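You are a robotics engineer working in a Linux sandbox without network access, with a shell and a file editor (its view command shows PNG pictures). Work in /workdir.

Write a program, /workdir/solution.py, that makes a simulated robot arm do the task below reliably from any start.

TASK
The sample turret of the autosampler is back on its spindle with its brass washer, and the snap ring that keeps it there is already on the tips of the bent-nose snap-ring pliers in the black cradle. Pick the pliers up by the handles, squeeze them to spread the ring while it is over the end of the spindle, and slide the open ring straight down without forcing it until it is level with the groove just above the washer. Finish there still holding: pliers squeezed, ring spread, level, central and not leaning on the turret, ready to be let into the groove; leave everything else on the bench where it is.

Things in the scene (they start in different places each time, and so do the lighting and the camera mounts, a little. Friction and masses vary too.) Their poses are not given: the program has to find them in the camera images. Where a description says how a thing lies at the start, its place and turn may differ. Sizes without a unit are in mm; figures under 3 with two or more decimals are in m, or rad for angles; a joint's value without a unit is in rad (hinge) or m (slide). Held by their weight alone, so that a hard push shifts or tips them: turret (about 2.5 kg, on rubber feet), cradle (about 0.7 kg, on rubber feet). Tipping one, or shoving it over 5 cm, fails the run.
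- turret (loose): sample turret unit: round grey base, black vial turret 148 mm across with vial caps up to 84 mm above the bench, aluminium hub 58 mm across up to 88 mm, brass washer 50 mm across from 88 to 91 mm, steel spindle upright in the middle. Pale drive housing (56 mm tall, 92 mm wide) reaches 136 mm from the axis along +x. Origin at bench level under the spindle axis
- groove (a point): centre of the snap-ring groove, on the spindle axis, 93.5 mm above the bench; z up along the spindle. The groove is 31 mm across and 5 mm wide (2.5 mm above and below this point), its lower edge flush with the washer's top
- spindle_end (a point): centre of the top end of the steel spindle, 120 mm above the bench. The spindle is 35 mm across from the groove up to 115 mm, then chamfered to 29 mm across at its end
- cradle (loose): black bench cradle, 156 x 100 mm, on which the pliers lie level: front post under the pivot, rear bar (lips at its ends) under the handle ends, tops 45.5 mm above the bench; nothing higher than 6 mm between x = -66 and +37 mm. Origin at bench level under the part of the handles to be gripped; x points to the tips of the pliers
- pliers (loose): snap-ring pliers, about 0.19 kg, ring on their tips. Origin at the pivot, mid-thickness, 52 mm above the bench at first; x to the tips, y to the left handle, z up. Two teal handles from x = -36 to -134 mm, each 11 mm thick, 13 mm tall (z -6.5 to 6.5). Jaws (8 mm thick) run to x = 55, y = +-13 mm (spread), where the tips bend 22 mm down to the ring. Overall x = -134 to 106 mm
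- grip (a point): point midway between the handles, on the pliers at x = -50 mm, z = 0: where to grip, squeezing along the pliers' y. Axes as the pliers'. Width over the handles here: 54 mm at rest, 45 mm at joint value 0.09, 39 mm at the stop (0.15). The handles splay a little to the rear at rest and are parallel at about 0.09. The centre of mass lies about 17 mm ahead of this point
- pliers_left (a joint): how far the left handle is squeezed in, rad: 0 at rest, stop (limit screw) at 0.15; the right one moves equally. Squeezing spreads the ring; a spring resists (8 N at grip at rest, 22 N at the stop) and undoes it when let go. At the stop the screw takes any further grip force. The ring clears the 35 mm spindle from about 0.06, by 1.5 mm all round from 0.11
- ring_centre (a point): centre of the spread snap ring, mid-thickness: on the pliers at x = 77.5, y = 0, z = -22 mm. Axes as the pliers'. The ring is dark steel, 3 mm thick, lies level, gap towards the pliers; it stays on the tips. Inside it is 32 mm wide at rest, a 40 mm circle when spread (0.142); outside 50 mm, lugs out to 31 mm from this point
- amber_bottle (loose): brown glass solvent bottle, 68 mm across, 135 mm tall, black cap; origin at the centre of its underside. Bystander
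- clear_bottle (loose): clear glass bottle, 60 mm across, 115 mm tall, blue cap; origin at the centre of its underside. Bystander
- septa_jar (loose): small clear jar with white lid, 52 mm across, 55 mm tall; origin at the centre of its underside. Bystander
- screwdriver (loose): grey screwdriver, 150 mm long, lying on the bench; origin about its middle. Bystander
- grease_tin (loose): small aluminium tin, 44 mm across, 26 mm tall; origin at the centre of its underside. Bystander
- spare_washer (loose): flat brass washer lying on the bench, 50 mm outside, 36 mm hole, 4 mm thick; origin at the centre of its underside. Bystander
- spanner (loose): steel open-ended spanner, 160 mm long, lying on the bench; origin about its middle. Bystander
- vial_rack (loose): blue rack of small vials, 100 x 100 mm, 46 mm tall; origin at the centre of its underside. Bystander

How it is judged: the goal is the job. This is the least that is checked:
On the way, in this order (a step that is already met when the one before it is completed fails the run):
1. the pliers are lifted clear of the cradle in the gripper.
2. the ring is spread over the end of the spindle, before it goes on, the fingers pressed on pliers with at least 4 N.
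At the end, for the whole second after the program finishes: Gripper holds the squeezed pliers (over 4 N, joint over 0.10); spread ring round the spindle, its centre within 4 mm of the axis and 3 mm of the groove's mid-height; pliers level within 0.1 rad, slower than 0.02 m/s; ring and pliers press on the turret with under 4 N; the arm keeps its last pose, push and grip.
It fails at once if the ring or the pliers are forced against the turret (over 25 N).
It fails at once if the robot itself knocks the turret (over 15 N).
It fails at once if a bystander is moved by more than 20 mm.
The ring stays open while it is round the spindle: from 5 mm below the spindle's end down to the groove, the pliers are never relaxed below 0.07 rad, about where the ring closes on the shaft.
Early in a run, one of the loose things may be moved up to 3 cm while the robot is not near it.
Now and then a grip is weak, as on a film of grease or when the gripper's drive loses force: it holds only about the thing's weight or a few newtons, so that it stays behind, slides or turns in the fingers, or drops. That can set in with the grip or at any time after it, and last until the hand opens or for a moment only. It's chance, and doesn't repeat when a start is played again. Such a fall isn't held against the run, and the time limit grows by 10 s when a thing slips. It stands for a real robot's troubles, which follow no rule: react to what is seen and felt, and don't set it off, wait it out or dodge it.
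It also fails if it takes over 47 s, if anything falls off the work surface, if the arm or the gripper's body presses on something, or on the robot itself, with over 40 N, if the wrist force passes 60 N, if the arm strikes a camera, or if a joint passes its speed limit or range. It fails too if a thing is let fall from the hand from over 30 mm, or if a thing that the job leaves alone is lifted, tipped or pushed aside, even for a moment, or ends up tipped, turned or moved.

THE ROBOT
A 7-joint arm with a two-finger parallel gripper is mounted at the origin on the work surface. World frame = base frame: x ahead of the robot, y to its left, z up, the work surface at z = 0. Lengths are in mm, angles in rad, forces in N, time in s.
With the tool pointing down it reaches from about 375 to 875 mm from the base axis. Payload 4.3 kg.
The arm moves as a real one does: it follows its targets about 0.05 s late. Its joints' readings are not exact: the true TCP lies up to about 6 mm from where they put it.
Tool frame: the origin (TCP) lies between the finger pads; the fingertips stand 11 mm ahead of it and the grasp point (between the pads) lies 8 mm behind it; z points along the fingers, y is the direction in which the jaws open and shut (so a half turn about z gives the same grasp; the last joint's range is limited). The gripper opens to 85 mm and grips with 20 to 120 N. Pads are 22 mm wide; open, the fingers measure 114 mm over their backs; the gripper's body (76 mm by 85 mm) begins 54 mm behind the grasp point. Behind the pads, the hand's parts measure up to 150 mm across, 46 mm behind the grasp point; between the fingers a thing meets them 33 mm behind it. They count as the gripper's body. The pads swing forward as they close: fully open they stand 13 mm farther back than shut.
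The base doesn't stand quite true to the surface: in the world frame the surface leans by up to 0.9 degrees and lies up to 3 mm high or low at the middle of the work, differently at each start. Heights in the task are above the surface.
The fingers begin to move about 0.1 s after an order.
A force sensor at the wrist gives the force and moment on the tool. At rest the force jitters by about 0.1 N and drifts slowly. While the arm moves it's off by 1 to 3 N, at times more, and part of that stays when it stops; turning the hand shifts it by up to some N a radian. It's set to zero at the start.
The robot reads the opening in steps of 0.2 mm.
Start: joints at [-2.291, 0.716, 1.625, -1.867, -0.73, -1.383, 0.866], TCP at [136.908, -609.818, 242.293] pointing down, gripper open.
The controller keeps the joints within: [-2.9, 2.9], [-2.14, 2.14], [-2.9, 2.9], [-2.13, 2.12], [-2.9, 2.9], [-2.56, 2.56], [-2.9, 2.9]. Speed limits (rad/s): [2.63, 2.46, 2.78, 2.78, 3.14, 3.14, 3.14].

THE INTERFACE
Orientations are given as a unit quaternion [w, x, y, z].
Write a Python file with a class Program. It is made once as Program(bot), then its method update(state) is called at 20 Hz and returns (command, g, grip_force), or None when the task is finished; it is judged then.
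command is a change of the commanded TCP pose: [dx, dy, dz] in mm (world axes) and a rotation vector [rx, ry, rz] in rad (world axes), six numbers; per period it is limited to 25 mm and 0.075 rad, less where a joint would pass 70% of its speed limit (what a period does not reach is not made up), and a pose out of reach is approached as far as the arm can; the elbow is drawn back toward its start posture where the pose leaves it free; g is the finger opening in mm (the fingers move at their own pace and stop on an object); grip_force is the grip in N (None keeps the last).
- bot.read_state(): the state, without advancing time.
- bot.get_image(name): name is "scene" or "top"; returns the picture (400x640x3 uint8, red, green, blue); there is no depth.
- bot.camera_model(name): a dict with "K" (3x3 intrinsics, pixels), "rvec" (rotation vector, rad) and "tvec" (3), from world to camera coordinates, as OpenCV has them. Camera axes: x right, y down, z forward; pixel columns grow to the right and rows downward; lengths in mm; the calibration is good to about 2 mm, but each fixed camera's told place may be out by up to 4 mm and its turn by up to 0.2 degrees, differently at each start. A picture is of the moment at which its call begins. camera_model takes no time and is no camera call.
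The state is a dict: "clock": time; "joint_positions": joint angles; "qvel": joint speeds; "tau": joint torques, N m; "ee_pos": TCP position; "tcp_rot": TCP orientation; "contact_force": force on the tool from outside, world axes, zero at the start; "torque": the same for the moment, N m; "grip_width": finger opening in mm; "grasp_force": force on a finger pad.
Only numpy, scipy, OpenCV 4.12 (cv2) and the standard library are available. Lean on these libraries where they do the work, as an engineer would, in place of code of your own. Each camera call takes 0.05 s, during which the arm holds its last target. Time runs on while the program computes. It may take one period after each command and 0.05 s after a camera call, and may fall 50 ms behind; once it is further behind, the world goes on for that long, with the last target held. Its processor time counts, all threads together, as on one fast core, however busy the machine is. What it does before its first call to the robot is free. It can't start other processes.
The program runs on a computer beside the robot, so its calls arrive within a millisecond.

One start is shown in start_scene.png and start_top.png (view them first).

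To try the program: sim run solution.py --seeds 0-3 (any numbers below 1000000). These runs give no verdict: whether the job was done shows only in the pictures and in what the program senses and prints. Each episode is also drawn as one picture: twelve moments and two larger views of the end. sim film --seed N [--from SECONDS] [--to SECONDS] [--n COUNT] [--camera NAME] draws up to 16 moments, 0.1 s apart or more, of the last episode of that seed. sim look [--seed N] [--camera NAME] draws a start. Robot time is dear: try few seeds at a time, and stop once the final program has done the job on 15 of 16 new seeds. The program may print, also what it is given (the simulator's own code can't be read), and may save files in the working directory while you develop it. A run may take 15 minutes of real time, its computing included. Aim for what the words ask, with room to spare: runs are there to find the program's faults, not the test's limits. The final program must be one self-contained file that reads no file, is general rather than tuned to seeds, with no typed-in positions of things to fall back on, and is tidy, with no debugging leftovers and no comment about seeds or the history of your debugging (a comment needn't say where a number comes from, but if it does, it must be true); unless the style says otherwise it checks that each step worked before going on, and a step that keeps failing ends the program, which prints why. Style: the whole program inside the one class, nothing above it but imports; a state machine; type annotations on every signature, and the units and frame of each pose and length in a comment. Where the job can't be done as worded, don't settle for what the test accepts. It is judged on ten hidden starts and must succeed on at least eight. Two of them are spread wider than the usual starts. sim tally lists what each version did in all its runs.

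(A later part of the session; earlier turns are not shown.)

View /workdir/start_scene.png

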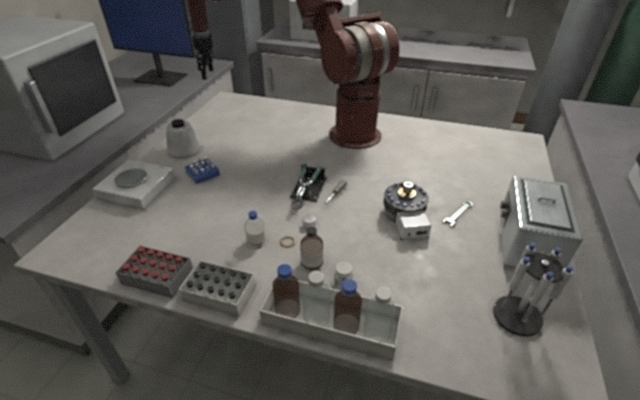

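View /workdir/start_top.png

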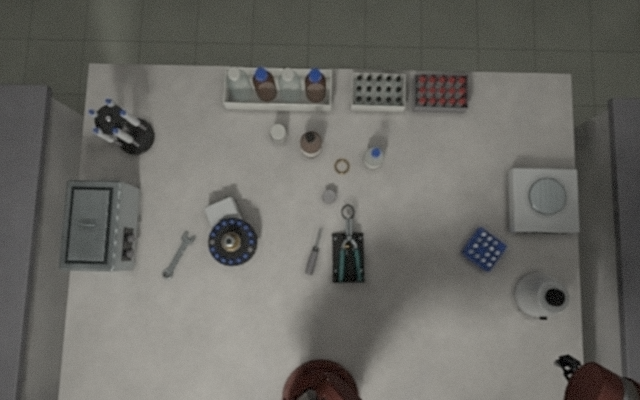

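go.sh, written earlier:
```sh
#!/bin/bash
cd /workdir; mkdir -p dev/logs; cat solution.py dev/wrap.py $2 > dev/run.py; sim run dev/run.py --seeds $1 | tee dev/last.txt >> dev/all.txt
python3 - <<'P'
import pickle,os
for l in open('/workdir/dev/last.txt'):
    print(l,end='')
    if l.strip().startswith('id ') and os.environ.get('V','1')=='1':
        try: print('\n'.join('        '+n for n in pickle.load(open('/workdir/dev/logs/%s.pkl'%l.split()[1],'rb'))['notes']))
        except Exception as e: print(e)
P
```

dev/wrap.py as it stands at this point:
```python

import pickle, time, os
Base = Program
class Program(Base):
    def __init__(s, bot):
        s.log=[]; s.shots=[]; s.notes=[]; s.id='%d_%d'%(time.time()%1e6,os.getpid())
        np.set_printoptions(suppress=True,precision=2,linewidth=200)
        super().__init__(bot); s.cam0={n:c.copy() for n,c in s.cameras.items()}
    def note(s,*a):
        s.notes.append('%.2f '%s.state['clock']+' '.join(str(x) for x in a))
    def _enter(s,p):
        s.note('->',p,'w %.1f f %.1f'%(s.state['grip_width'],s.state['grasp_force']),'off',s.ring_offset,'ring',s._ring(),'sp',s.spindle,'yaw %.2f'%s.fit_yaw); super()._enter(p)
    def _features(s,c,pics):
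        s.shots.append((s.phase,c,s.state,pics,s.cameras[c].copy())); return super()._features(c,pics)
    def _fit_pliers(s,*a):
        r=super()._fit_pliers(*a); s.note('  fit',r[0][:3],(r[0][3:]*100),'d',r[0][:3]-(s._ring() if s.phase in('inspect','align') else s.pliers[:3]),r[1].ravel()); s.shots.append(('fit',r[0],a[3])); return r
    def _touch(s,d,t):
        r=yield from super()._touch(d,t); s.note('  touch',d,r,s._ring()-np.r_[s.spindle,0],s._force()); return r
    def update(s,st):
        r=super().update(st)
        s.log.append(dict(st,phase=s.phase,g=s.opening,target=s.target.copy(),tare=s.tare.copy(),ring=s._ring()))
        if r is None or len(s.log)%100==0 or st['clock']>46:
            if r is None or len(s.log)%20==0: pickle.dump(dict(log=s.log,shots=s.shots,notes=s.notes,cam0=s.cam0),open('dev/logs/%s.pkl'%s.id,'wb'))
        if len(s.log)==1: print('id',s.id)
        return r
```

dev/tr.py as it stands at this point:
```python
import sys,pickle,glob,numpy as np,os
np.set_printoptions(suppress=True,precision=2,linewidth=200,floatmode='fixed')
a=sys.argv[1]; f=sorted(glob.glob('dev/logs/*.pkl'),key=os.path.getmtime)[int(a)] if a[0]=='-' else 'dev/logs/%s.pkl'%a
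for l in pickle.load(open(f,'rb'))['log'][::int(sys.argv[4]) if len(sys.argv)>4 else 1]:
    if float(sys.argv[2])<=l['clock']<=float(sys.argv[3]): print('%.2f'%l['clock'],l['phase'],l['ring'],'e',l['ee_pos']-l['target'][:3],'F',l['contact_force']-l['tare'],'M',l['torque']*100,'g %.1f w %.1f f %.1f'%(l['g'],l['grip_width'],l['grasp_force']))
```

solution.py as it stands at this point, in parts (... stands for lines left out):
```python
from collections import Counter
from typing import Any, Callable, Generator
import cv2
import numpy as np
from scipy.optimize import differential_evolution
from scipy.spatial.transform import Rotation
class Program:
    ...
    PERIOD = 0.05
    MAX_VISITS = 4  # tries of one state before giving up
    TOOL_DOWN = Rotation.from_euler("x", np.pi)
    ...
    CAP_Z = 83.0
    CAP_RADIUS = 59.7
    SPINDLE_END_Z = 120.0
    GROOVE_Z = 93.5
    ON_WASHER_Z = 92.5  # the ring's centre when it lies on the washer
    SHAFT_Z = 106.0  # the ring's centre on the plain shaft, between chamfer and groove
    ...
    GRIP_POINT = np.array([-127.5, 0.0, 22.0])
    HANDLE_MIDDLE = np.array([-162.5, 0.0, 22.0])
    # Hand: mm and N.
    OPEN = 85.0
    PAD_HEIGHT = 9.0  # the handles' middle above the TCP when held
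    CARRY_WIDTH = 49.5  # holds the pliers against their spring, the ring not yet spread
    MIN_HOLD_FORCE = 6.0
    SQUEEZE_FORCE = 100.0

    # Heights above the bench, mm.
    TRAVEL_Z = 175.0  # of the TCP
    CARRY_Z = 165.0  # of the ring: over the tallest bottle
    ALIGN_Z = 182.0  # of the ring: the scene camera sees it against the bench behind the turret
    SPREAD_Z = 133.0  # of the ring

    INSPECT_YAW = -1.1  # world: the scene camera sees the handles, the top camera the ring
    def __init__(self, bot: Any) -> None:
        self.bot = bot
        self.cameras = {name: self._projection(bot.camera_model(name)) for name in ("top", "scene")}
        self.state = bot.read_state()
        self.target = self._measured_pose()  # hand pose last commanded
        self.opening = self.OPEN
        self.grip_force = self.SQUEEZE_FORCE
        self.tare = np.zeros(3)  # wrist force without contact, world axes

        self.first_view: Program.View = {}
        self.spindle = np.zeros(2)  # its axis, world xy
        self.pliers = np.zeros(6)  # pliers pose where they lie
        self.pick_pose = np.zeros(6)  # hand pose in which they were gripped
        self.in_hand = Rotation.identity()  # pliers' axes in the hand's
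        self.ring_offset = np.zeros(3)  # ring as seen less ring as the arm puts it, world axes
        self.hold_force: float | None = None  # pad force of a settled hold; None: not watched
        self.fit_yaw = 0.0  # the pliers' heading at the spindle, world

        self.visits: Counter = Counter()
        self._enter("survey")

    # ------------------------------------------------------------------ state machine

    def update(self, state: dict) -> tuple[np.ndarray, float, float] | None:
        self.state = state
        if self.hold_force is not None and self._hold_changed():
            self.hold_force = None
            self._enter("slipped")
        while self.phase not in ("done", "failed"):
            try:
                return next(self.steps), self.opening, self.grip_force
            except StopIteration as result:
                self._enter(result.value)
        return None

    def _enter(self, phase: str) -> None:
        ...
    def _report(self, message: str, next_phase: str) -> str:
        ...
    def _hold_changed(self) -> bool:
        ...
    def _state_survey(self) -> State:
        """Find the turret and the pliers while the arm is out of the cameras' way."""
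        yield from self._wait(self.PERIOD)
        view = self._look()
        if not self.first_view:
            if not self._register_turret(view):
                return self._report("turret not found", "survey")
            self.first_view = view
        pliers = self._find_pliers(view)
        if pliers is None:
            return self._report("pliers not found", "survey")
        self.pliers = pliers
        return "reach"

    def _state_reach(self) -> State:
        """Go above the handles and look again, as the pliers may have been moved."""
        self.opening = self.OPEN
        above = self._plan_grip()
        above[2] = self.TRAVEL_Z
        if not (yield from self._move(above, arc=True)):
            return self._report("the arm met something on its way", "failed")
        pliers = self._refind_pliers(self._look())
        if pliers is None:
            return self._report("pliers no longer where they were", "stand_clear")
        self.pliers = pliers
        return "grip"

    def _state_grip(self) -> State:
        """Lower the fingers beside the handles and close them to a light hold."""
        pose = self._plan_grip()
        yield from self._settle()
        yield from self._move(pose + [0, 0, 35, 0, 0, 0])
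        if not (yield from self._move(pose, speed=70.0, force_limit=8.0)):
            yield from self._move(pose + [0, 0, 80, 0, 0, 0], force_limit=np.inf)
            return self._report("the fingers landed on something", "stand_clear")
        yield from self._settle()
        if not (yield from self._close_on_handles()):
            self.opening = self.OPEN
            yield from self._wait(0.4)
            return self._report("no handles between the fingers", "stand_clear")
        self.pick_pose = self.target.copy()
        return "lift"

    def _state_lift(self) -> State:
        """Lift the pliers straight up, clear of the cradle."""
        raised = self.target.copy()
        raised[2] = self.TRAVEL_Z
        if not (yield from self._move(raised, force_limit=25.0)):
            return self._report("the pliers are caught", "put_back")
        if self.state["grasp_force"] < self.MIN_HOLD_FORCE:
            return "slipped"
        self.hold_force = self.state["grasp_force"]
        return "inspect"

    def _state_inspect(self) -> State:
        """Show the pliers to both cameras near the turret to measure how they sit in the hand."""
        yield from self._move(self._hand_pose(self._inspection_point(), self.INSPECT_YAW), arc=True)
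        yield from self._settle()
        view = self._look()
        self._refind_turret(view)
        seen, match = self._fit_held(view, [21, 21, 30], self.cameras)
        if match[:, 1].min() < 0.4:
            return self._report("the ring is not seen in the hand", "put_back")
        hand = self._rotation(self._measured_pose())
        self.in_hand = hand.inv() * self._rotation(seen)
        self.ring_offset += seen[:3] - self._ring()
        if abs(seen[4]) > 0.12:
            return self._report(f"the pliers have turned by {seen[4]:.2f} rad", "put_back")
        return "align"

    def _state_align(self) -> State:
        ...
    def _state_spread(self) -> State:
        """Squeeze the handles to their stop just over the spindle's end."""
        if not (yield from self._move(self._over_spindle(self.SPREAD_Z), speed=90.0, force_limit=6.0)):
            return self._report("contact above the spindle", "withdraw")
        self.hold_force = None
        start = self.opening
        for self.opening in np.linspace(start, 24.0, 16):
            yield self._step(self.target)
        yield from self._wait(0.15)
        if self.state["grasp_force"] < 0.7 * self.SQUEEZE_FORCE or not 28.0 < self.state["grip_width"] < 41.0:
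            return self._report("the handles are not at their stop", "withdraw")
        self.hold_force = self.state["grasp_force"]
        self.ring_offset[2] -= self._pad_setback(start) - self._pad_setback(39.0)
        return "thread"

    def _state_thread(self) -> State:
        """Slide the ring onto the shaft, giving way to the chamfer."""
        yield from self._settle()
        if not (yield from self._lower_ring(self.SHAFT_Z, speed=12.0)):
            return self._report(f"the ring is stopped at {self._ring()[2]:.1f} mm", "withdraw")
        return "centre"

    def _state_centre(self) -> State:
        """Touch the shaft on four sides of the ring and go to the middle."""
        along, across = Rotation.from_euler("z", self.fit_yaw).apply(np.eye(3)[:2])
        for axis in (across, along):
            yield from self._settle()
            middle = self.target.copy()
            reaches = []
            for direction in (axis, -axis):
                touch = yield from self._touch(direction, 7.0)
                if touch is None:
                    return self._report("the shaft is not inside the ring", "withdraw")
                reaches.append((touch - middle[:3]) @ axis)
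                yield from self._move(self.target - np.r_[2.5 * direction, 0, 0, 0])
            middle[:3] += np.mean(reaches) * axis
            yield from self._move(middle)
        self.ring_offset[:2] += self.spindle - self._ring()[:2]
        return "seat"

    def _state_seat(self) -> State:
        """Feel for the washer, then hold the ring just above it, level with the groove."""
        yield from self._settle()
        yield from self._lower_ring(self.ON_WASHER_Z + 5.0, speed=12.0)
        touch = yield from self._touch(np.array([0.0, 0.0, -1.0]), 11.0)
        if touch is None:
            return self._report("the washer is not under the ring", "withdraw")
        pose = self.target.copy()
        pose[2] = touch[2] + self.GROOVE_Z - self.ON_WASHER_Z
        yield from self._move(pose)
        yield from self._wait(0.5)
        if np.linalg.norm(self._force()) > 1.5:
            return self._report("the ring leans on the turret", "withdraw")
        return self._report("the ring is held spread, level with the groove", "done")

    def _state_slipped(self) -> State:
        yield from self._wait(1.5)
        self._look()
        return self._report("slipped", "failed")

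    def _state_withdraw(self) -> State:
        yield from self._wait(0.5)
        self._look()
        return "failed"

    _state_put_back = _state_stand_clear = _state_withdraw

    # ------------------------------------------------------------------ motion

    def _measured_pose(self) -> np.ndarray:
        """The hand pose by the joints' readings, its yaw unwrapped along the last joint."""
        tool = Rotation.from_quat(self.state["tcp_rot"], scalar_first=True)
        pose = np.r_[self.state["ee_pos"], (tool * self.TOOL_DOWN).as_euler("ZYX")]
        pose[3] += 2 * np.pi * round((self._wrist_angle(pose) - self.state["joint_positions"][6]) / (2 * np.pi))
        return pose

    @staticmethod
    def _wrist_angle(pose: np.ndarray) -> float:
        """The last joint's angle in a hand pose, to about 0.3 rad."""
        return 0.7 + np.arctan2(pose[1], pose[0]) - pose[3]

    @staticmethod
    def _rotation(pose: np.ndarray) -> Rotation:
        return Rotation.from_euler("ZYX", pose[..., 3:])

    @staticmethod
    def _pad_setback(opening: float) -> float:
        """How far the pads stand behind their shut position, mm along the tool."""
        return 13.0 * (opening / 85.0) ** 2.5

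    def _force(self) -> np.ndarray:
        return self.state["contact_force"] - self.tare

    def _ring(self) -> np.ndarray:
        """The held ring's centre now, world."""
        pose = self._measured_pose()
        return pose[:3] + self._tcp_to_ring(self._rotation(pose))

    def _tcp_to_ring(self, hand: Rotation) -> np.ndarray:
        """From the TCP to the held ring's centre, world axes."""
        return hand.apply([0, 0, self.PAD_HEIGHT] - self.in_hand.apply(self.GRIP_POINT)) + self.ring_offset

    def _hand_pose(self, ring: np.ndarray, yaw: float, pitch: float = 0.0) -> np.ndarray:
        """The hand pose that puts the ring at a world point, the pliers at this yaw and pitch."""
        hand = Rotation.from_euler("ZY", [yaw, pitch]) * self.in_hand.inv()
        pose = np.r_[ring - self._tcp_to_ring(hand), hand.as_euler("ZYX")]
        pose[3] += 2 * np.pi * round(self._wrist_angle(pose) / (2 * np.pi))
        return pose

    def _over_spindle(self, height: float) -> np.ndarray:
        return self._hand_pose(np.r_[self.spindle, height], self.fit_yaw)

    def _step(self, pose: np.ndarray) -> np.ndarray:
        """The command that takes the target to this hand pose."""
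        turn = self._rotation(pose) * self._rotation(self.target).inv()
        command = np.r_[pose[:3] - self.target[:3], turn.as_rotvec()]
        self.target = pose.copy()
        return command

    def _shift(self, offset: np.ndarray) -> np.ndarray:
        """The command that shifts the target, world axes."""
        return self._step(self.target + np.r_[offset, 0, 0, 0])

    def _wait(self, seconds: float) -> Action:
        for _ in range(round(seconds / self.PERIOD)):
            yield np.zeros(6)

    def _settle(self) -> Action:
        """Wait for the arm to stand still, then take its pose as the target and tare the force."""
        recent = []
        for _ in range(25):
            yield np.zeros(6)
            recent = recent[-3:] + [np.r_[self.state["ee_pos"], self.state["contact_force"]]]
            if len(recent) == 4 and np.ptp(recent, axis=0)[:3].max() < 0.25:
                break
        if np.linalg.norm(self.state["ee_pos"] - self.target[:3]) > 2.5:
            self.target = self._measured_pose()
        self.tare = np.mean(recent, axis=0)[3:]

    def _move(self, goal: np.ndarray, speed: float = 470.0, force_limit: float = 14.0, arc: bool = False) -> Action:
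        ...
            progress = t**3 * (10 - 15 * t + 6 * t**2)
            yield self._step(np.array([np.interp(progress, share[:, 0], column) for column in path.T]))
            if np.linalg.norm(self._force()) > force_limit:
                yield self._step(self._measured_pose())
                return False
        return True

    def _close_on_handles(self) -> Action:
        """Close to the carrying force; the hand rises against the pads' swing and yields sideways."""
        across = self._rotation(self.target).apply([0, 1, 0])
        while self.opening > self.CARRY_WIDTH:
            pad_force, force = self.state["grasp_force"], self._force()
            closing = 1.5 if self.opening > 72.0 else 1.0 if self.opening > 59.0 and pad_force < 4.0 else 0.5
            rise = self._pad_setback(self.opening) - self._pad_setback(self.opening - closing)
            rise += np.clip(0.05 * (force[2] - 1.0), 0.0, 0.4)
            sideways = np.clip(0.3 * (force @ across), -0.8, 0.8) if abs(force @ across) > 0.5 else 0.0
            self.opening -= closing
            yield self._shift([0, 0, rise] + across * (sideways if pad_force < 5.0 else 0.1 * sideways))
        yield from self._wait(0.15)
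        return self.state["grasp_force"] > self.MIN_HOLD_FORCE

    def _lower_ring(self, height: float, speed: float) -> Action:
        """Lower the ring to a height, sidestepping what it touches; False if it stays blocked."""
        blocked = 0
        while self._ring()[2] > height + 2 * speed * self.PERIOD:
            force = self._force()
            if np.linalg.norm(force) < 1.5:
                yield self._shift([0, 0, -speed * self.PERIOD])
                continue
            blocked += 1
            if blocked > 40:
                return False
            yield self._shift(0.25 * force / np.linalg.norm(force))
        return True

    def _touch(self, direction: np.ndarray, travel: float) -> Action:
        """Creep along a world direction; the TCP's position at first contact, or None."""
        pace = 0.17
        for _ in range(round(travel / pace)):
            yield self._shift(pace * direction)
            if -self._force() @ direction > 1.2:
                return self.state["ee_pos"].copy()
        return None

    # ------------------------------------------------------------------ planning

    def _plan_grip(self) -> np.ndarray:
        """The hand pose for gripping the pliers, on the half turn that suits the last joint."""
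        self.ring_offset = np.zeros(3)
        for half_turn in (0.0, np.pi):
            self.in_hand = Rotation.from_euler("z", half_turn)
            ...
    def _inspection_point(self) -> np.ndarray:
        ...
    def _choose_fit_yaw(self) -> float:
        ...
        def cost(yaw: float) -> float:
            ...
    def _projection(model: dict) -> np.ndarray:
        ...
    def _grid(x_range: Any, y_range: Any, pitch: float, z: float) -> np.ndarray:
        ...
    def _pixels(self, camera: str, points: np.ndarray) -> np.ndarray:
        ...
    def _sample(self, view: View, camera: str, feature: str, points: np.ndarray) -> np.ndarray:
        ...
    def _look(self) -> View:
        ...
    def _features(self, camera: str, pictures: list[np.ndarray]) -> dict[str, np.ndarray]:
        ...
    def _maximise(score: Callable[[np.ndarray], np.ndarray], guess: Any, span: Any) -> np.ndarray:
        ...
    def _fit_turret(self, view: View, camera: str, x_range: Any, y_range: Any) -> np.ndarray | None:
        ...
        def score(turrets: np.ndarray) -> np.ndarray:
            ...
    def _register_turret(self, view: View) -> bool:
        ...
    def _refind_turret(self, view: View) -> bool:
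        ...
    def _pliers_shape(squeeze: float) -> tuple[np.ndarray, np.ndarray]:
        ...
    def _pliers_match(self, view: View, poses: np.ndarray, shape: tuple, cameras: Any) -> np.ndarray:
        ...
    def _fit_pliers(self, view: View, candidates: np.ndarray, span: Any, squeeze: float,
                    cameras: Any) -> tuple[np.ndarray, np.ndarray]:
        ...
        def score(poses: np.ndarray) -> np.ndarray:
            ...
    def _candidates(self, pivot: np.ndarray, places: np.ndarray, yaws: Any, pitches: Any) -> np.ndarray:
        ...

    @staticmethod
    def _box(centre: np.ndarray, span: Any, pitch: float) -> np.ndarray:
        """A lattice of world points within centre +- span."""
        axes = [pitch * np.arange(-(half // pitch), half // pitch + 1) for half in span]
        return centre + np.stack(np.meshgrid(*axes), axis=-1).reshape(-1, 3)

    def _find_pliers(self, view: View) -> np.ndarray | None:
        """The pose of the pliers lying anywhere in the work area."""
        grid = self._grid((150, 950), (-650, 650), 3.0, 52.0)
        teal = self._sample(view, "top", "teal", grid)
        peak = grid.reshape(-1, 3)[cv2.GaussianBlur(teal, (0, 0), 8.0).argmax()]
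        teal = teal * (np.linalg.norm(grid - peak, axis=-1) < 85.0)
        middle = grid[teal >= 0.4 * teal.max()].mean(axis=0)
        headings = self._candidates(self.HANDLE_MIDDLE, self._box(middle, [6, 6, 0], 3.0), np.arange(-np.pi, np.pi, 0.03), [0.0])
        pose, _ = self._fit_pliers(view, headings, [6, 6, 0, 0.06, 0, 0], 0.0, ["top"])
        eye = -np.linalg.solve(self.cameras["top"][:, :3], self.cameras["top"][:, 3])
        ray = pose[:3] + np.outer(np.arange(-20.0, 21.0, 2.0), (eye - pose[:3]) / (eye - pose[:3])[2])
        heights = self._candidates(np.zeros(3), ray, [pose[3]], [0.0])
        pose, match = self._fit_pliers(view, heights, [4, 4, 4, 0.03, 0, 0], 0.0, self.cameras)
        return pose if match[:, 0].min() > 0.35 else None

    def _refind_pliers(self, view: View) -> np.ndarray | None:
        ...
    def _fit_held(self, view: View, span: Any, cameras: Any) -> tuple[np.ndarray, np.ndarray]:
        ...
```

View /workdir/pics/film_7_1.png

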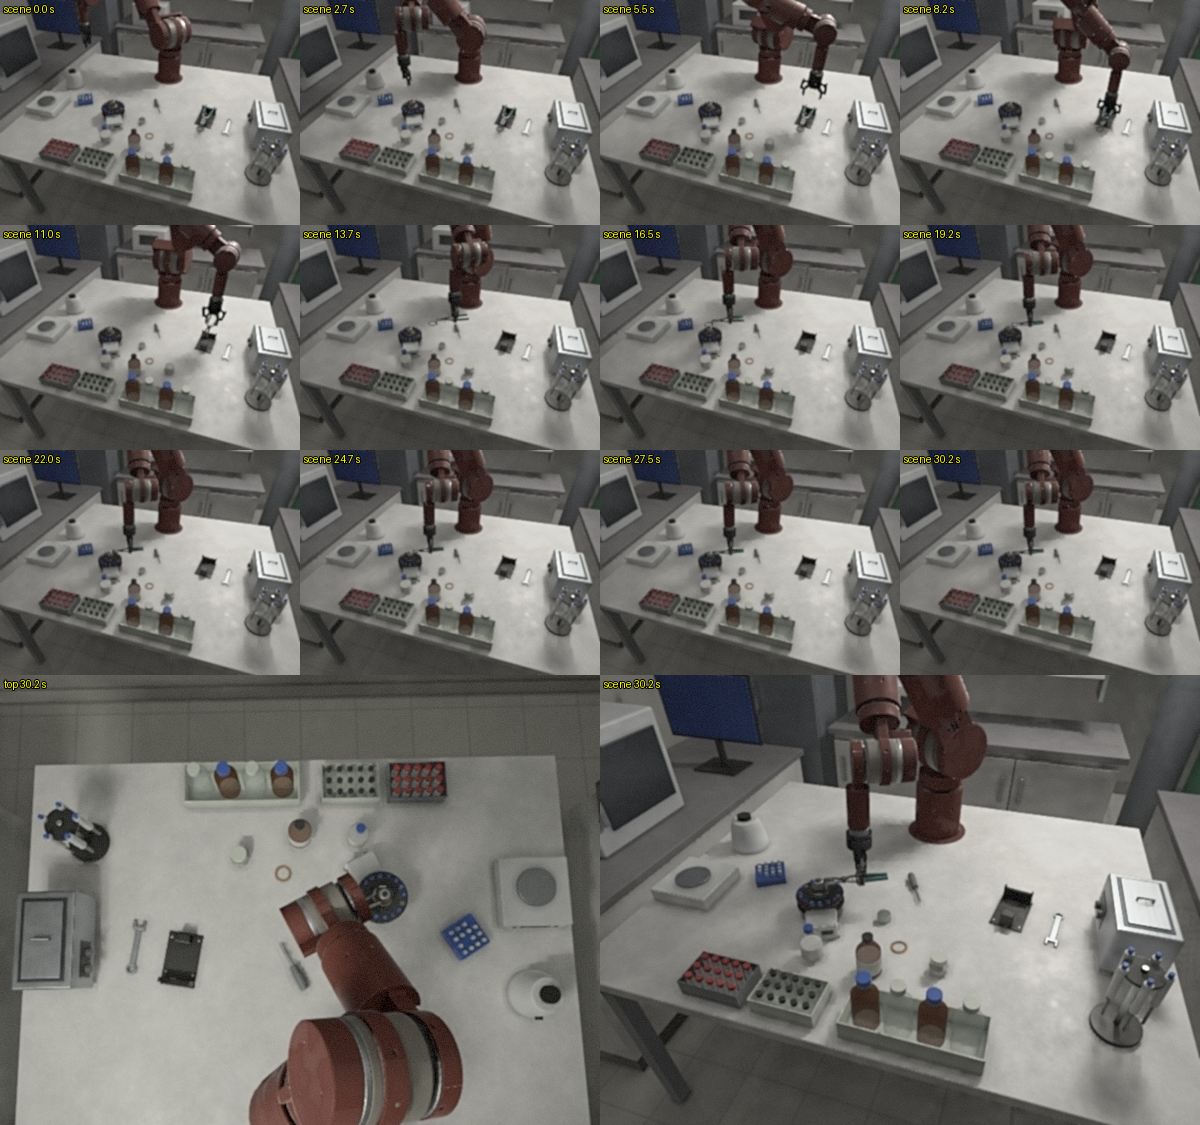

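```bash
cd /workdir; python3 - <<'E'
s=open('solution.py').read()
def cut(a,b,new):
    global s
    i=s.index(a); j=s.index(b,i); s=s[:i]+new+s[j:]
def rep(a,b):
    global s
    assert a in s,a
    s=s.replace(a,b)
cut('    def _state_grip','    def _state_inspect','''    def _state_grip(self) -> State:
        """Lower the fingers beside the handles and close them to a light hold."""
        pose = self._plan_grip()
        on_bench = pose[2] < 20.0
        yield from self._settle()
        yield from self._move(pose + [0, 0, 35, 0, 0, 0])
        if on_bench:
            landed = not (yield from self._move(pose - [0, 0, 3, 0, 0, 0], speed=30.0, force_limit=5.0))
            if landed:
                yield from self._move(self.target + [0, 0, 3, 0, 0, 0], force_limit=np.inf)
        else:
            yield from self._move(pose, speed=70.0, force_limit=8.0)
        if self.target[2] > pose[2] + (20.0 if on_bench else 3.0):
            return self._report("the fingers landed on something", "stand_clear")
        yield from self._settle()
        if not (yield from self._close_on_handles()):
            return self._report("no handles between the fingers", "stand_clear")
        self.pick_pose = self.target.copy()
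        return "lift"

    def _state_lift(self) -> State:
        """Lift the pliers straight up, clear of the cradle."""
        if not (yield from self._rise(self.TRAVEL_Z)):
            return self._report("the pliers are caught", "put_back")
        if self.state["grasp_force"] < self.MIN_HOLD_FORCE:
            return "slipped"
        self.hold_force = self.state["grasp_force"]
        return "inspect"

''')
cut('        self.ring_offset[2] -= self._pad_setback(start)','    # ------------------------------------------------------------------ motion','''        self.ring_offset[2] -= self._pad_setback(start) - self._pad_setback(39.0)
        yield from self._settle()
        self.target = self._measured_pose()
        return "thread"

    def _state_thread(self) -> State:
        """Slide the ring onto the shaft, giving way to the chamfer."""
        if not (yield from self._lower_ring(self.SHAFT_Z)):
            return self._report(f"the ring is stopped at {self._ring()[2]:.1f} mm", "withdraw")
        return "centre"

    def _state_centre(self) -> State:
        """Touch the shaft with three sides of the ring, none at its gap, and go to the middle."""
        middles = []
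        for angle in self.fit_yaw + np.radians([60, 180, 300]):
            direction = np.array([np.cos(angle), np.sin(angle), 0.0])
            goal = self._over_spindle(self.SHAFT_Z)[:3] + 8.0 * direction
            for _ in range(55):
                yield self._creep(goal, 0.3)
                push = self._side_push()
                if np.linalg.norm(push) > self.TOUCH and push @ direction[:2] < -0.5 * np.linalg.norm(push):
                    break
            else:
                return self._report("the shaft is not felt inside the ring", "withdraw")
            middles.append(self._ring()[:2] + self.CLEARANCE * push / np.linalg.norm(push))
            yield self._creep(self.state["ee_pos"] - direction, 3.0)
        self.ring_offset[:2] += self.spindle - np.mean(middles, axis=0)
        for _ in range(10):
            yield self._creep(self._over_spindle(self.SHAFT_Z)[:3], 0.5)
        return "seat"

    def _state_seat(self) -> State:
        """Feel for the washer, then hold the ring just above it, level with the groove."""
        if not (yield from self._lower_ring(self.ON_WASHER_Z + 4.0)):
            return self._report(f"the ring is stopped at {self._ring()[2]:.1f} mm", "withdraw")
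        while self._lift_on_ring() < self.TOUCH:
            if self._ring()[2] < self.ON_WASHER_Z - 6.0:
                return self._report("the washer is not felt under the ring", "withdraw")
            yield self._creep(self._over_spindle(self.ON_WASHER_Z - 10.0)[:3], 0.3)
        self.ring_offset[2] += self.ON_WASHER_Z - self._ring()[2] - self._lift_on_ring() / self.PAD_STIFFNESS
        return "hold"

    def _state_hold(self) -> State:
        """Come to rest at the groove's height and check that the ring is there and free."""
        pose = self._over_spindle(self.GROOVE_Z)
        good = 0
        for _ in range(50):
            yield self._creep(pose[:3], 1.0)
            placed = np.all(abs(self.state["ee_pos"] - pose[:3]) < [0.8, 0.8, 0.5])
            good = good + 1 if placed and np.linalg.norm(self._side_push()) < self.TOUCH else 0
            if good == 6:
                return self._report("the ring is held spread, level with the groove", "done")
        return self._report("the ring does not come free at the groove", "centre")

    def _state_slipped(self) -> State:
        """Let things come to rest and see whether the pliers are still in the fingers."""
        if self.phase_speed > 3.0:
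            yield from self._brake()
        yield from self._wait(0.5)
        self._look()
        if self.state["grasp_force"] > 1.0:
            return self._report("the pliers have moved in the fingers", "withdraw")
        if np.linalg.norm(self.target[:2] - self.pick_pose[:2]) < 25.0:
            return self._report("the pliers stayed behind", "reach")
        return self._report("the pliers have dropped", "stand_clear")

    def _state_withdraw(self) -> State:
        """Take the ring straight up off the spindle, and only then ease the squeeze."""
        if not (yield from self._rise(self.TRAVEL_Z + 40.0, speed=60.0 if self._ring()[2] < self.SPREAD_Z - 5.0 else 300.0)):
            return self._report("the pliers are caught on the turret", "failed")
        self.hold_force = None
        self.opening = self.CARRY_WIDTH
        return "put_back"

    def _state_put_back(self) -> State:
        """Lay the pliers where they were taken from, for a fresh grip.

        The hand comes down backwards, so that a drooping nose lands ahead of the cradle and is levelled.
        """
        self.hold_force = None
        ahead = (self._rotation(self.pick_pose) * self.in_hand).apply([1.0, 0.0, 0.0]) * [1, 1, 0]
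        yield from self._rise(self.TRAVEL_Z + 40.0)
        yield from self._move(self.pick_pose + np.r_[60.0 * ahead + [0, 0, 150], 0, 0, 0], arc=True)
        if self.state["grasp_force"] < 1.0:
            return self._report("the pliers have dropped", "stand_clear")
        yield from self._move(self.pick_pose + np.r_[60.0 * ahead + [0, 0, 85], 0, 0, 0])
        yield from self._move(self.pick_pose + [0, 0, 1, 0, 0, 0], speed=110.0, force_limit=10.0)
        yield from self._wait(0.2)
        if self.target[2] > self.pick_pose[2] + 20.0:
            return self._report("the pliers cannot be laid down", "failed")
        for self.opening in np.linspace(self.opening, 75.0, 8):
            yield self._step(self.target)
        return "reach"

    def _state_stand_clear(self) -> State:
        """Swing the empty hand aside, so that both cameras see where it was."""
        self.opening = self.OPEN
        yield from self._wait(0.3)
        yield from self._rise(self.TRAVEL_Z)
        bearing = max(np.arctan2(self.target[1], self.target[0]) - 0.75, -1.3)
        yield from self._move(np.array([560.0 * np.cos(bearing), 560.0 * np.sin(bearing), 240.0, bearing, 0, 0]), arc=True)
        return "survey"

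''')
rep('''        if self.phase_speed > 3.0:
            yield from self._brake()
        yield from self._wait(0.5)
''','''        while np.linalg.norm(self.velocity[:3]) > 1.0:
            yield self._step(self.target + 0.75 * self.velocity)
        yield from self._wait(0.5)
''')
rep('''        self.target = pose.copy()
        return command''','''        self.velocity = pose - self.target
        self.target = pose.copy()
        return command''')
rep('''        self.opening = self.OPEN
        self.grip_force''','''        self.velocity = np.zeros(6)  # its change in the last period
        self.opening = self.OPEN
        self.grip_force''')
rep('''        self.tare = np.zeros(3)  # wrist force without contact, world axes
''','''        self.tare = np.zeros(3)  # wrist force without contact, world axes
        self.moment_tare = np.zeros(3)  # the same for the moment, N m
''')
rep('''        for _ in range(round(seconds / self.PERIOD)):
            yield np.zeros(6)''','''        for _ in range(round(seconds / self.PERIOD)):
            yield self._step(self.target)''')
rep('''            yield np.zeros(6)
            recent = recent[-3:] + [np.r_[self.state["ee_pos"], self.state["contact_force"]]]''','''            yield self._step(self.target)
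            recent = recent[-3:] + [np.r_[self.state["ee_pos"], self.state["contact_force"], self.state["torque"]]]''')
rep('''        self.tare = np.mean(recent, axis=0)[3:]''','''        _, self.tare, self.moment_tare = np.split(np.mean(recent, axis=0), 3)''')
rep('''    def _ring(self)''','''    def _side_push(self, upward: float = 0.0) -> np.ndarray:
        """The level force on the ring, world xy, given the upward one: by the moment, which is the quieter reading."""
        reach = self._ring() - self.state["ee_pos"]
        moment = 1000.0 * (self.state["torque"] - self.moment_tare) - np.cross(reach, [0, 0, upward])
        return np.array([-moment[1], moment[0]]) / self.SENSOR_HEIGHT

    def _lift_on_ring(self) -> float:
        """The upward force on the ring, by the moment, when nothing pushes it sideways."""
        across = np.array([-np.sin(self.fit_yaw), np.cos(self.fit_yaw), 0.0])
        return float(1000.0 * (self.state["torque"] - self.moment_tare) @ across / self.GRIP_POINT[0])

    def _ring(self)''')
rep('''    def _wait(self''','''    def _creep(self, position: np.ndarray, pace: float) -> np.ndarray:
        """The command that takes the target toward a world position by at most `pace` mm."""
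        offset = position - self.target[:3]
        return self._shift(offset * pace / max(np.linalg.norm(offset), pace))

    def _wait(self''')
rep('''    def _close_on_handles''','''    def _rise(self, height: float, speed: float = 470.0) -> Action:
        """Move the TCP straight up to at least this world height; False if it meets something."""
        if self.target[2] > height - 1.0:
            return True
        return (yield from self._move(np.r_[self.target[:2], height, self.target[3:]], speed, force_limit=18.0))

    def _close_on_handles''')
cut('    def _lower_ring','    # ------------------------------------------------------------------ planning','''    def _lower_ring(self, height: float) -> Action:
        """Lower the ring along the spindle to a world height, re-centring on what it touches; False if it sticks."""
        paused = 0
        while self._ring()[2] > height + 1.0:
            upward = self._force()[2]
            push = self._side_push(upward if upward > 1.2 else 0.0)
            strength = np.linalg.norm(push)
            if strength > self.TOUCH:
                self.ring_offset[:2] += self.spindle - self._ring()[:2] - 0.8 * self.CLEARANCE * push / strength
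            offset = (self._over_spindle(height) - self.target)[:2]
            sideways = offset * 0.4 / max(np.linalg.norm(offset), 0.4)
            pressed = strength > 3.0 or (upward > 2.5 and np.linalg.norm(self._side_push()) > self.TOUCH)
            paused += pressed
            if paused > 40:
                return False
            yield self._shift(np.r_[sideways, 0.1 * (upward > 5.0) if pressed else -0.5])
        return True

''')
rep('''    # Heights above the bench''','''    # Contact: mm and N.
    SENSOR_HEIGHT = 198.0  # of the wrist sensor above the held ring
    PAD_STIFFNESS = 1.3  # N per mm that the ring is pushed up, the pliers pitching in the pads
    TOUCH = 0.5  # the least force on the ring that counts as contact
    CLEARANCE = 2.8  # between the shaft and the fully spread ring, all round

    # Heights above the bench''')
rep('''        self.opening = self.OPEN
        above = self._plan_grip()
''','''        self.opening = self.OPEN
        yield from self._rise(self.TRAVEL_Z - 20.0)
        above = self._plan_grip()
''')
rep('''        ray = pose[:3] + np.outer(np.arange(-20.0, 21.0, 2.0), (eye - pose[:3]) / (eye - pose[:3])[2])
        heights = self._candidates(np.zeros(3), ray, [pose[3]], [0.0])
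        pose, match = self._fit_pliers(view, heights, [4, 4, 4, 0.03, 0, 0], 0.0, self.cameras)
''','''        middle = pose[:3] + self._rotation(pose).apply(self.HANDLE_MIDDLE)
        rises, tilt = (np.arange(-20.0, 21.0, 2.0), 0.0) if in_cradle else (np.arange(-56.0, 60.0, 3.0), 0.1)
        ray = middle + np.outer(rises, (eye - middle) / (eye - middle)[2])
        heights = self._candidates(self.HANDLE_MIDDLE, ray, [pose[3]], tilt * np.arange(-4, 4.1, 0.5))
        span = np.array([4, 4, 4, 0.03, 0, 0]) if in_cradle else np.array([8, 8, 8, 0.06, tilt, 0.3])
        pose, match = self._fit_pliers(view, heights, span, 0.0, self.cameras)
''')
rep('def _find_pliers(self, view: View) ->','def _find_pliers(self, view: View, in_cradle: bool) ->')
rep('self._find_pliers(view)','self._find_pliers(view, in_cradle=not self.visits["grip"])')
open('solution.py','w').write(s)
w=open('dev/wrap.py').read()
i=w.index('    def _touch'); j=w.index('    def update'); w=w[:i]+w[j:]
w=w.replace("ring=s._ring()))","ring=s._ring(),push=s._side_push(),off=s.ring_offset.copy()))")
open('dev/wrap.py','w').write(w)
E
sed -i "s/'M',l\['torque'\]\*100/'M',l['torque']*100,'P',l['push']/" dev/tr.py; dev/go.sh 0-3
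```

```text
seed 0: ran (24.58 s, 0.43 s of it while the program computed)
  peaks (forces smoothed over 0.04 s; joint_speed as a share of its limit): {'wrist_N': 10.52, 'joint_speed': 0.53}
  printed:
    id 222113_9162
        0.00 -> survey w 85.4 f 0.0 off [0. 0. 0.] ring [ 164.72 -734.03  228.82] sp [0. 0.] yaw 0.00
        0.25   fit [ 631.17 -230.3    30.  ] [5.47 0.   0.  ] d [ 631.17 -230.3    30.  ] [1.01 0.97]
        0.25   fit [ 632.3  -231.78   28.61] [5. 0. 0.] d [ 632.3  -231.78   28.61] [1.   0.9  0.58 0.54]
        0.25 -> reach w 84.9 f 0.0 off [0. 0. 0.] ring [ 164.72 -734.03  228.83] sp [619.45 118.96] yaw 0.00
        2.96   fit [ 632.53 -231.69   28.61] [5.72 0.   0.  ] d [0.23 0.09 0.  ] [0.   0.84 0.58 0.54]
        2.96 -> grip w 84.9 f 0.0 off [0. 0. 0.] ring [ 632.26 -229.51  161.31] sp [619.45 118.96] yaw 0.00
        7.61 -> lift w 49.6 f 11.1 off [0. 0. 0.] ring [ 632.95 -227.94   30.5 ] sp [619.45 118.96] yaw 0.00
        8.76 -> inspect w 49.6 f 11.1 off [0. 0. 0.] ring [ 633.26 -231.02  164.49] sp [619.45 118.96] yaw 0.00
        11.16   fit [575.67 -69.62 162.8 ] [-109.98    3.21    0.  ] d [ 5.52  0.61 -2.66] [0.   1.19 0.23 0.83]
        11.16 -> align w 49.6 f 11.1 off [ 5.87 -0.1   1.52] ring [575.67 -69.62 162.8 ] sp [622.75 102.2 ] yaw 0.00
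        13.53   fit [625.43 100.8  182.35] [-109.84   -0.71    0.  ] d [ 2.46 -1.53  0.  ] [0.23 0.85]
        13.53 -> spread w 49.6 f 11.1 off [ 8.34 -1.63  1.52] ring [625.43 100.8  182.35] sp [622.96 102.22] yaw -1.10
        15.78 -> thread w 36.2 f 100.2 off [ 8.34 -1.63  0.01] ring [623.13 102.16 131.87] sp [622.96 102.22] yaw -1.10
        18.33 -> centre w 36.2 f 100.2 off [ 8.34 -1.63  0.01] ring [622.92 102.07 106.89] sp [622.96 102.22] yaw -1.10
        20.73 -> seat w 36.2 f 100.2 off [8.14 0.51 0.01] ring [622.84 101.24 105.9 ] sp [622.96 102.22] yaw -1.10
        22.38 -> hold w 36.2 f 100.3 off [ 8.14  0.51 -0.7 ] ring [622.97 102.09  92.01] sp [622.96 102.22] yaw -1.10
        23.28 -> done w 36.2 f 100.0 off [ 8.14  0.51 -0.7 ] ring [622.45 102.89  93.35] sp [622.96 102.22] yaw -1.10
    23.3 s, hold: the ring is held spread, level with the groove
seed 1: ran (27.52 s, 0.47 s of it while the program computed)
  peaks (forces smoothed over 0.04 s; joint_speed as a share of its limit): {'wrist_N': 8.57, 'joint_speed': 0.44}
  printed:
    id 222113_9158
        0.00 -> survey w 85.4 f 0.0 off [0. 0. 0.] ring [ 164.72 -734.02  228.81] sp [0. 0.] yaw 0.00
        0.25   fit [580.41 326.58  30.  ] [-18.   0.   0.] d [580.41 326.58  30.  ] [1.18 0.91]
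        0.25   fit [580.56 325.45  33.43] [-17.65   0.     0.  ] d [580.56 325.45  33.43] [1.17 0.9  0.64 0.18]
        0.25 -> reach w 84.9 f 0.0 off [0. 0. 0.] ring [ 164.72 -734.03  228.85] sp [ 582.93 -217.26] yaw 0.00
        5.42   fit [580.68 324.66  33.43] [-16.79   0.     0.  ] d [ 0.12 -0.79 -0.  ] [0.   0.93 0.68 0.34]
        5.42 -> grip w 84.9 f 0.0 off [0. 0. 0.] ring [580.83 324.91 162.48] sp [ 582.93 -217.26] yaw 0.00
        10.09 -> lift w 49.6 f 11.1 off [0. 0. 0.] ring [581.41 324.03  34.86] sp [ 582.93 -217.26] yaw 0.00
        11.24 -> inspect w 49.6 f 10.8 off [0. 0. 0.] ring [581.35 325.67 164.24] sp [ 582.93 -217.26] yaw 0.00
        13.49   fit [575.69 -87.58 160.62] [-109.89    1.63    0.  ] d [-4.61  1.91 -4.73] [0.   1.01 0.25 0.74]
        13.49 -> align w 49.6 f 10.8 off [-4.45  1.57 -2.62] ring [575.69 -87.58 160.62] sp [ 605.69 -227.27] yaw 0.00
        15.82   fit [ 606.69 -225.48  183.17] [-110.02    0.53    0.  ] d [0.02 2.12 0.  ] [0.35 0.85]
        15.82 -> spread w 49.6 f 10.8 off [-4.43  3.69 -2.62] ring [ 606.69 -225.48  183.17] sp [ 606.13 -227.2 ] yaw -1.10
        18.07 -> thread w 35.3 f 100.0 off [-4.43  3.69 -4.13] ring [ 606.23 -227.24  131.99] sp [ 606.13 -227.2 ] yaw -1.10
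        20.62 -> centre w 35.3 f 100.0 off [-5.57  1.75 -4.13] ring [ 606.19 -227.38  106.93] sp [ 606.13 -227.2 ] yaw -1.10
        23.48 -> seat w 35.3 f 99.9 off [-5.72  1.07 -4.13] ring [ 606.14 -228.27  106.47] sp [ 606.13 -227.2 ] yaw -1.10
        25.07 -> hold w 35.3 f 100.1 off [-5.72  1.07 -5.12] ring [ 606.23 -227.35   91.99] sp [ 606.13 -227.2 ] yaw -1.10
        26.23 -> done w 35.3 f 99.8 off [-5.72  1.07 -5.12] ring [ 605.62 -227.24   93.26] sp [ 606.13 -227.2 ] yaw -1.10
    26.2 s, hold: the ring is held spread, level with the groove
seed 2: ran (24.67 s, 0.42 s of it while the program computed)
  peaks (forces smoothed over 0.04 s; joint_speed as a share of its limit): {'wrist_N': 5.73, 'joint_speed': 0.42}
  printed:
    id 222113_9160
        0.00 -> survey w 85.4 f 0.0 off [0. 0. 0.] ring [ 164.75 -734.03  228.82] sp [0. 0.] yaw 0.00
        0.25   fit [ 589.26 -344.13   30.  ] [-84.68   0.     0.  ] d [ 589.26 -344.13   30.  ] [1.07 1.16]
        0.25   fit [ 588.59 -343.25   26.64] [-84.48   0.     0.  ] d [ 588.59 -343.25   26.64] [1.08 1.08 0.69 0.38]
        0.25 -> reach w 84.9 f 0.0 off [0. 0. 0.] ring [ 164.73 -734.03  228.82] sp [435.57 210.92] yaw 0.00
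        2.95   fit [ 588.51 -341.14   26.64] [-83.8   0.    0. ] d [-0.08  2.11 -0.  ] [ 0.   -0.02  0.69  0.46]
        2.95 -> grip w 84.9 f 0.0 off [0. 0. 0.] ring [ 589.28 -342.64  163.02] sp [435.57 210.92] yaw 0.00
        7.65 -> lift w 49.6 f 11.7 off [0. 0. 0.] ring [ 587.13 -342.37   27.41] sp [435.57 210.92] yaw 0.00
        8.85 -> inspect w 49.6 f 11.6 off [0. 0. 0.] ring [ 588.21 -343.27  164.28] sp [435.57 210.92] yaw 0.00
        11.45   fit [583.87  87.69 163.61] [-109.93   -0.37    0.  ] d [ 3.85 -2.36 -1.78] [0.   1.13 0.45 0.85]
        11.45 -> align w 49.6 f 11.6 off [ 3.81 -2.31 -2.16] ring [583.87  87.69 163.61] sp [450.56 220.96] yaw 0.00
        13.72   fit [451.27 221.55 182.35] [-105.01    0.6     0.  ] d [0.83 0.98 0.  ] [0.4  0.91]
        13.72 -> spread w 49.6 f 11.6 off [ 4.64 -1.33 -2.16] ring [451.27 221.55 182.35] sp [449.96 221.06] yaw -1.05
        15.92 -> thread w 36.0 f 99.9 off [ 4.64 -1.33 -3.67] ring [449.65 220.95 131.82] sp [449.96 221.06] yaw -1.05
        18.47 -> centre w 36.0 f 99.9 off [ 4.64 -1.33 -3.67] ring [450.35 220.89 106.82] sp [449.96 221.06] yaw -1.05
        21.17 -> seat w 36.0 f 99.8 off [ 4.02 -0.64 -3.67] ring [450.29 220.11 105.92] sp [449.96 221.06] yaw -1.05
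        22.62 -> hold w 36.0 f 100.0 off [ 4.02 -0.64 -5.86] ring [451.16 221.69  92.  ] sp [449.96 221.06] yaw -1.05
        23.37 -> done w 36.0 f 99.7 off [ 4.02 -0.64 -5.86] ring [449.91 221.5   93.54] sp [449.96 221.06] yaw -1.05
    23.4 s, hold: the ring is held spread, level with the groove
seed 3: ran (26.54 s, 0.44 s of it while the program computed)
  peaks (forces smoothed over 0.04 s; joint_speed as a share of its limit): {'wrist_N': 10.92, 'joint_speed': 0.48}
  printed:
    id 222113_9165
        0.00 -> survey w 85.4 f 0.0 off [0. 0. 0.] ring [ 164.75 -734.02  228.81] sp [0. 0.] yaw 0.00
        0.25   fit [560.21 221.99  30.  ] [-33.38   0.     0.  ] d [560.21 221.99  30.  ] [1.  1.1]
        0.25   fit [560.03 220.27  36.46] [-33.55   0.     0.  ] d [560.03 220.27  36.46] [1.   1.08 0.86 0.76]
        0.25 -> reach w 84.9 f 0.0 off [0. 0. 0.] ring [ 164.74 -734.02  228.83] sp [ 491.9  -244.35] yaw 0.00
        4.97   fit [559.79 220.34  36.46] [-33.22   0.     0.  ] d [-0.24  0.07  0.  ] [0.37 1.06 0.84 0.73]
        4.97 -> grip w 84.9 f 0.0 off [0. 0. 0.] ring [559.24 218.8  161.65] sp [ 491.9  -244.35] yaw 0.00
        9.72 -> lift w 49.6 f 11.6 off [0. 0. 0.] ring [560.35 223.4   37.86] sp [ 491.9  -244.35] yaw 0.00
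        10.88 -> inspect w 49.6 f 11.6 off [0. 0. 0.] ring [561.83 222.74 164.77] sp [ 491.9  -244.35] yaw 0.00
        12.88   fit [533.91 -97.96 161.12] [-109.95    2.29    0.  ] d [ 3.63  1.93 -4.35] [0.   1.09 0.55 0.74]
        12.88 -> align w 49.6 f 11.6 off [ 3.88  1.44 -1.36] ring [533.91 -97.96 161.12] sp [ 511.98 -252.04] yaw 0.00
        15.23   fit [ 511.84 -250.36  182.53] [-110.03   -0.25    0.  ] d [-0.25  2.    0.  ] [0.6  0.57]
        15.23 -> spread w 49.6 f 11.6 off [ 3.63  3.44 -1.36] ring [ 511.84 -250.36  182.53] sp [ 512.53 -251.84] yaw -1.10
        17.49 -> thread w 35.3 f 101.1 off [ 3.63  3.44 -2.87] ring [ 512.73 -251.92  132.07] sp [ 512.53 -251.84] yaw -1.10
        20.04 -> centre w 35.3 f 101.1 off [ 3.63  3.44 -2.87] ring [ 512.46 -251.97  106.9 ] sp [ 512.53 -251.84] yaw -1.10
        22.89 -> seat w 35.3 f 101.1 off [ 4.09  2.14 -2.87] ring [ 512.58 -252.45  105.98] sp [ 512.53 -251.84] yaw -1.10
        24.44 -> hold w 35.3 f 101.3 off [ 4.09  2.14 -4.13] ring [ 512.49 -252.     91.96] sp [ 512.53 -251.84] yaw -1.10
        25.24 -> done w 35.3 f 100.9 off [ 4.09  2.14 -4.13] ring [ 511.83 -252.22   93.41] sp [ 512.53 -251.84] yaw -1.10
    25.2 s, hold: the ring is held spread, level with the groove
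seed 0 drawn, picture: /workdir/pics/film_11_0.png
seed 1 drawn, picture: /workdir/pics/film_11_1.png
seed 2 drawn, picture: /workdir/pics/film_11_2.png
seed 3 drawn, picture: /workdir/pics/film_11_3.png
4 run
```

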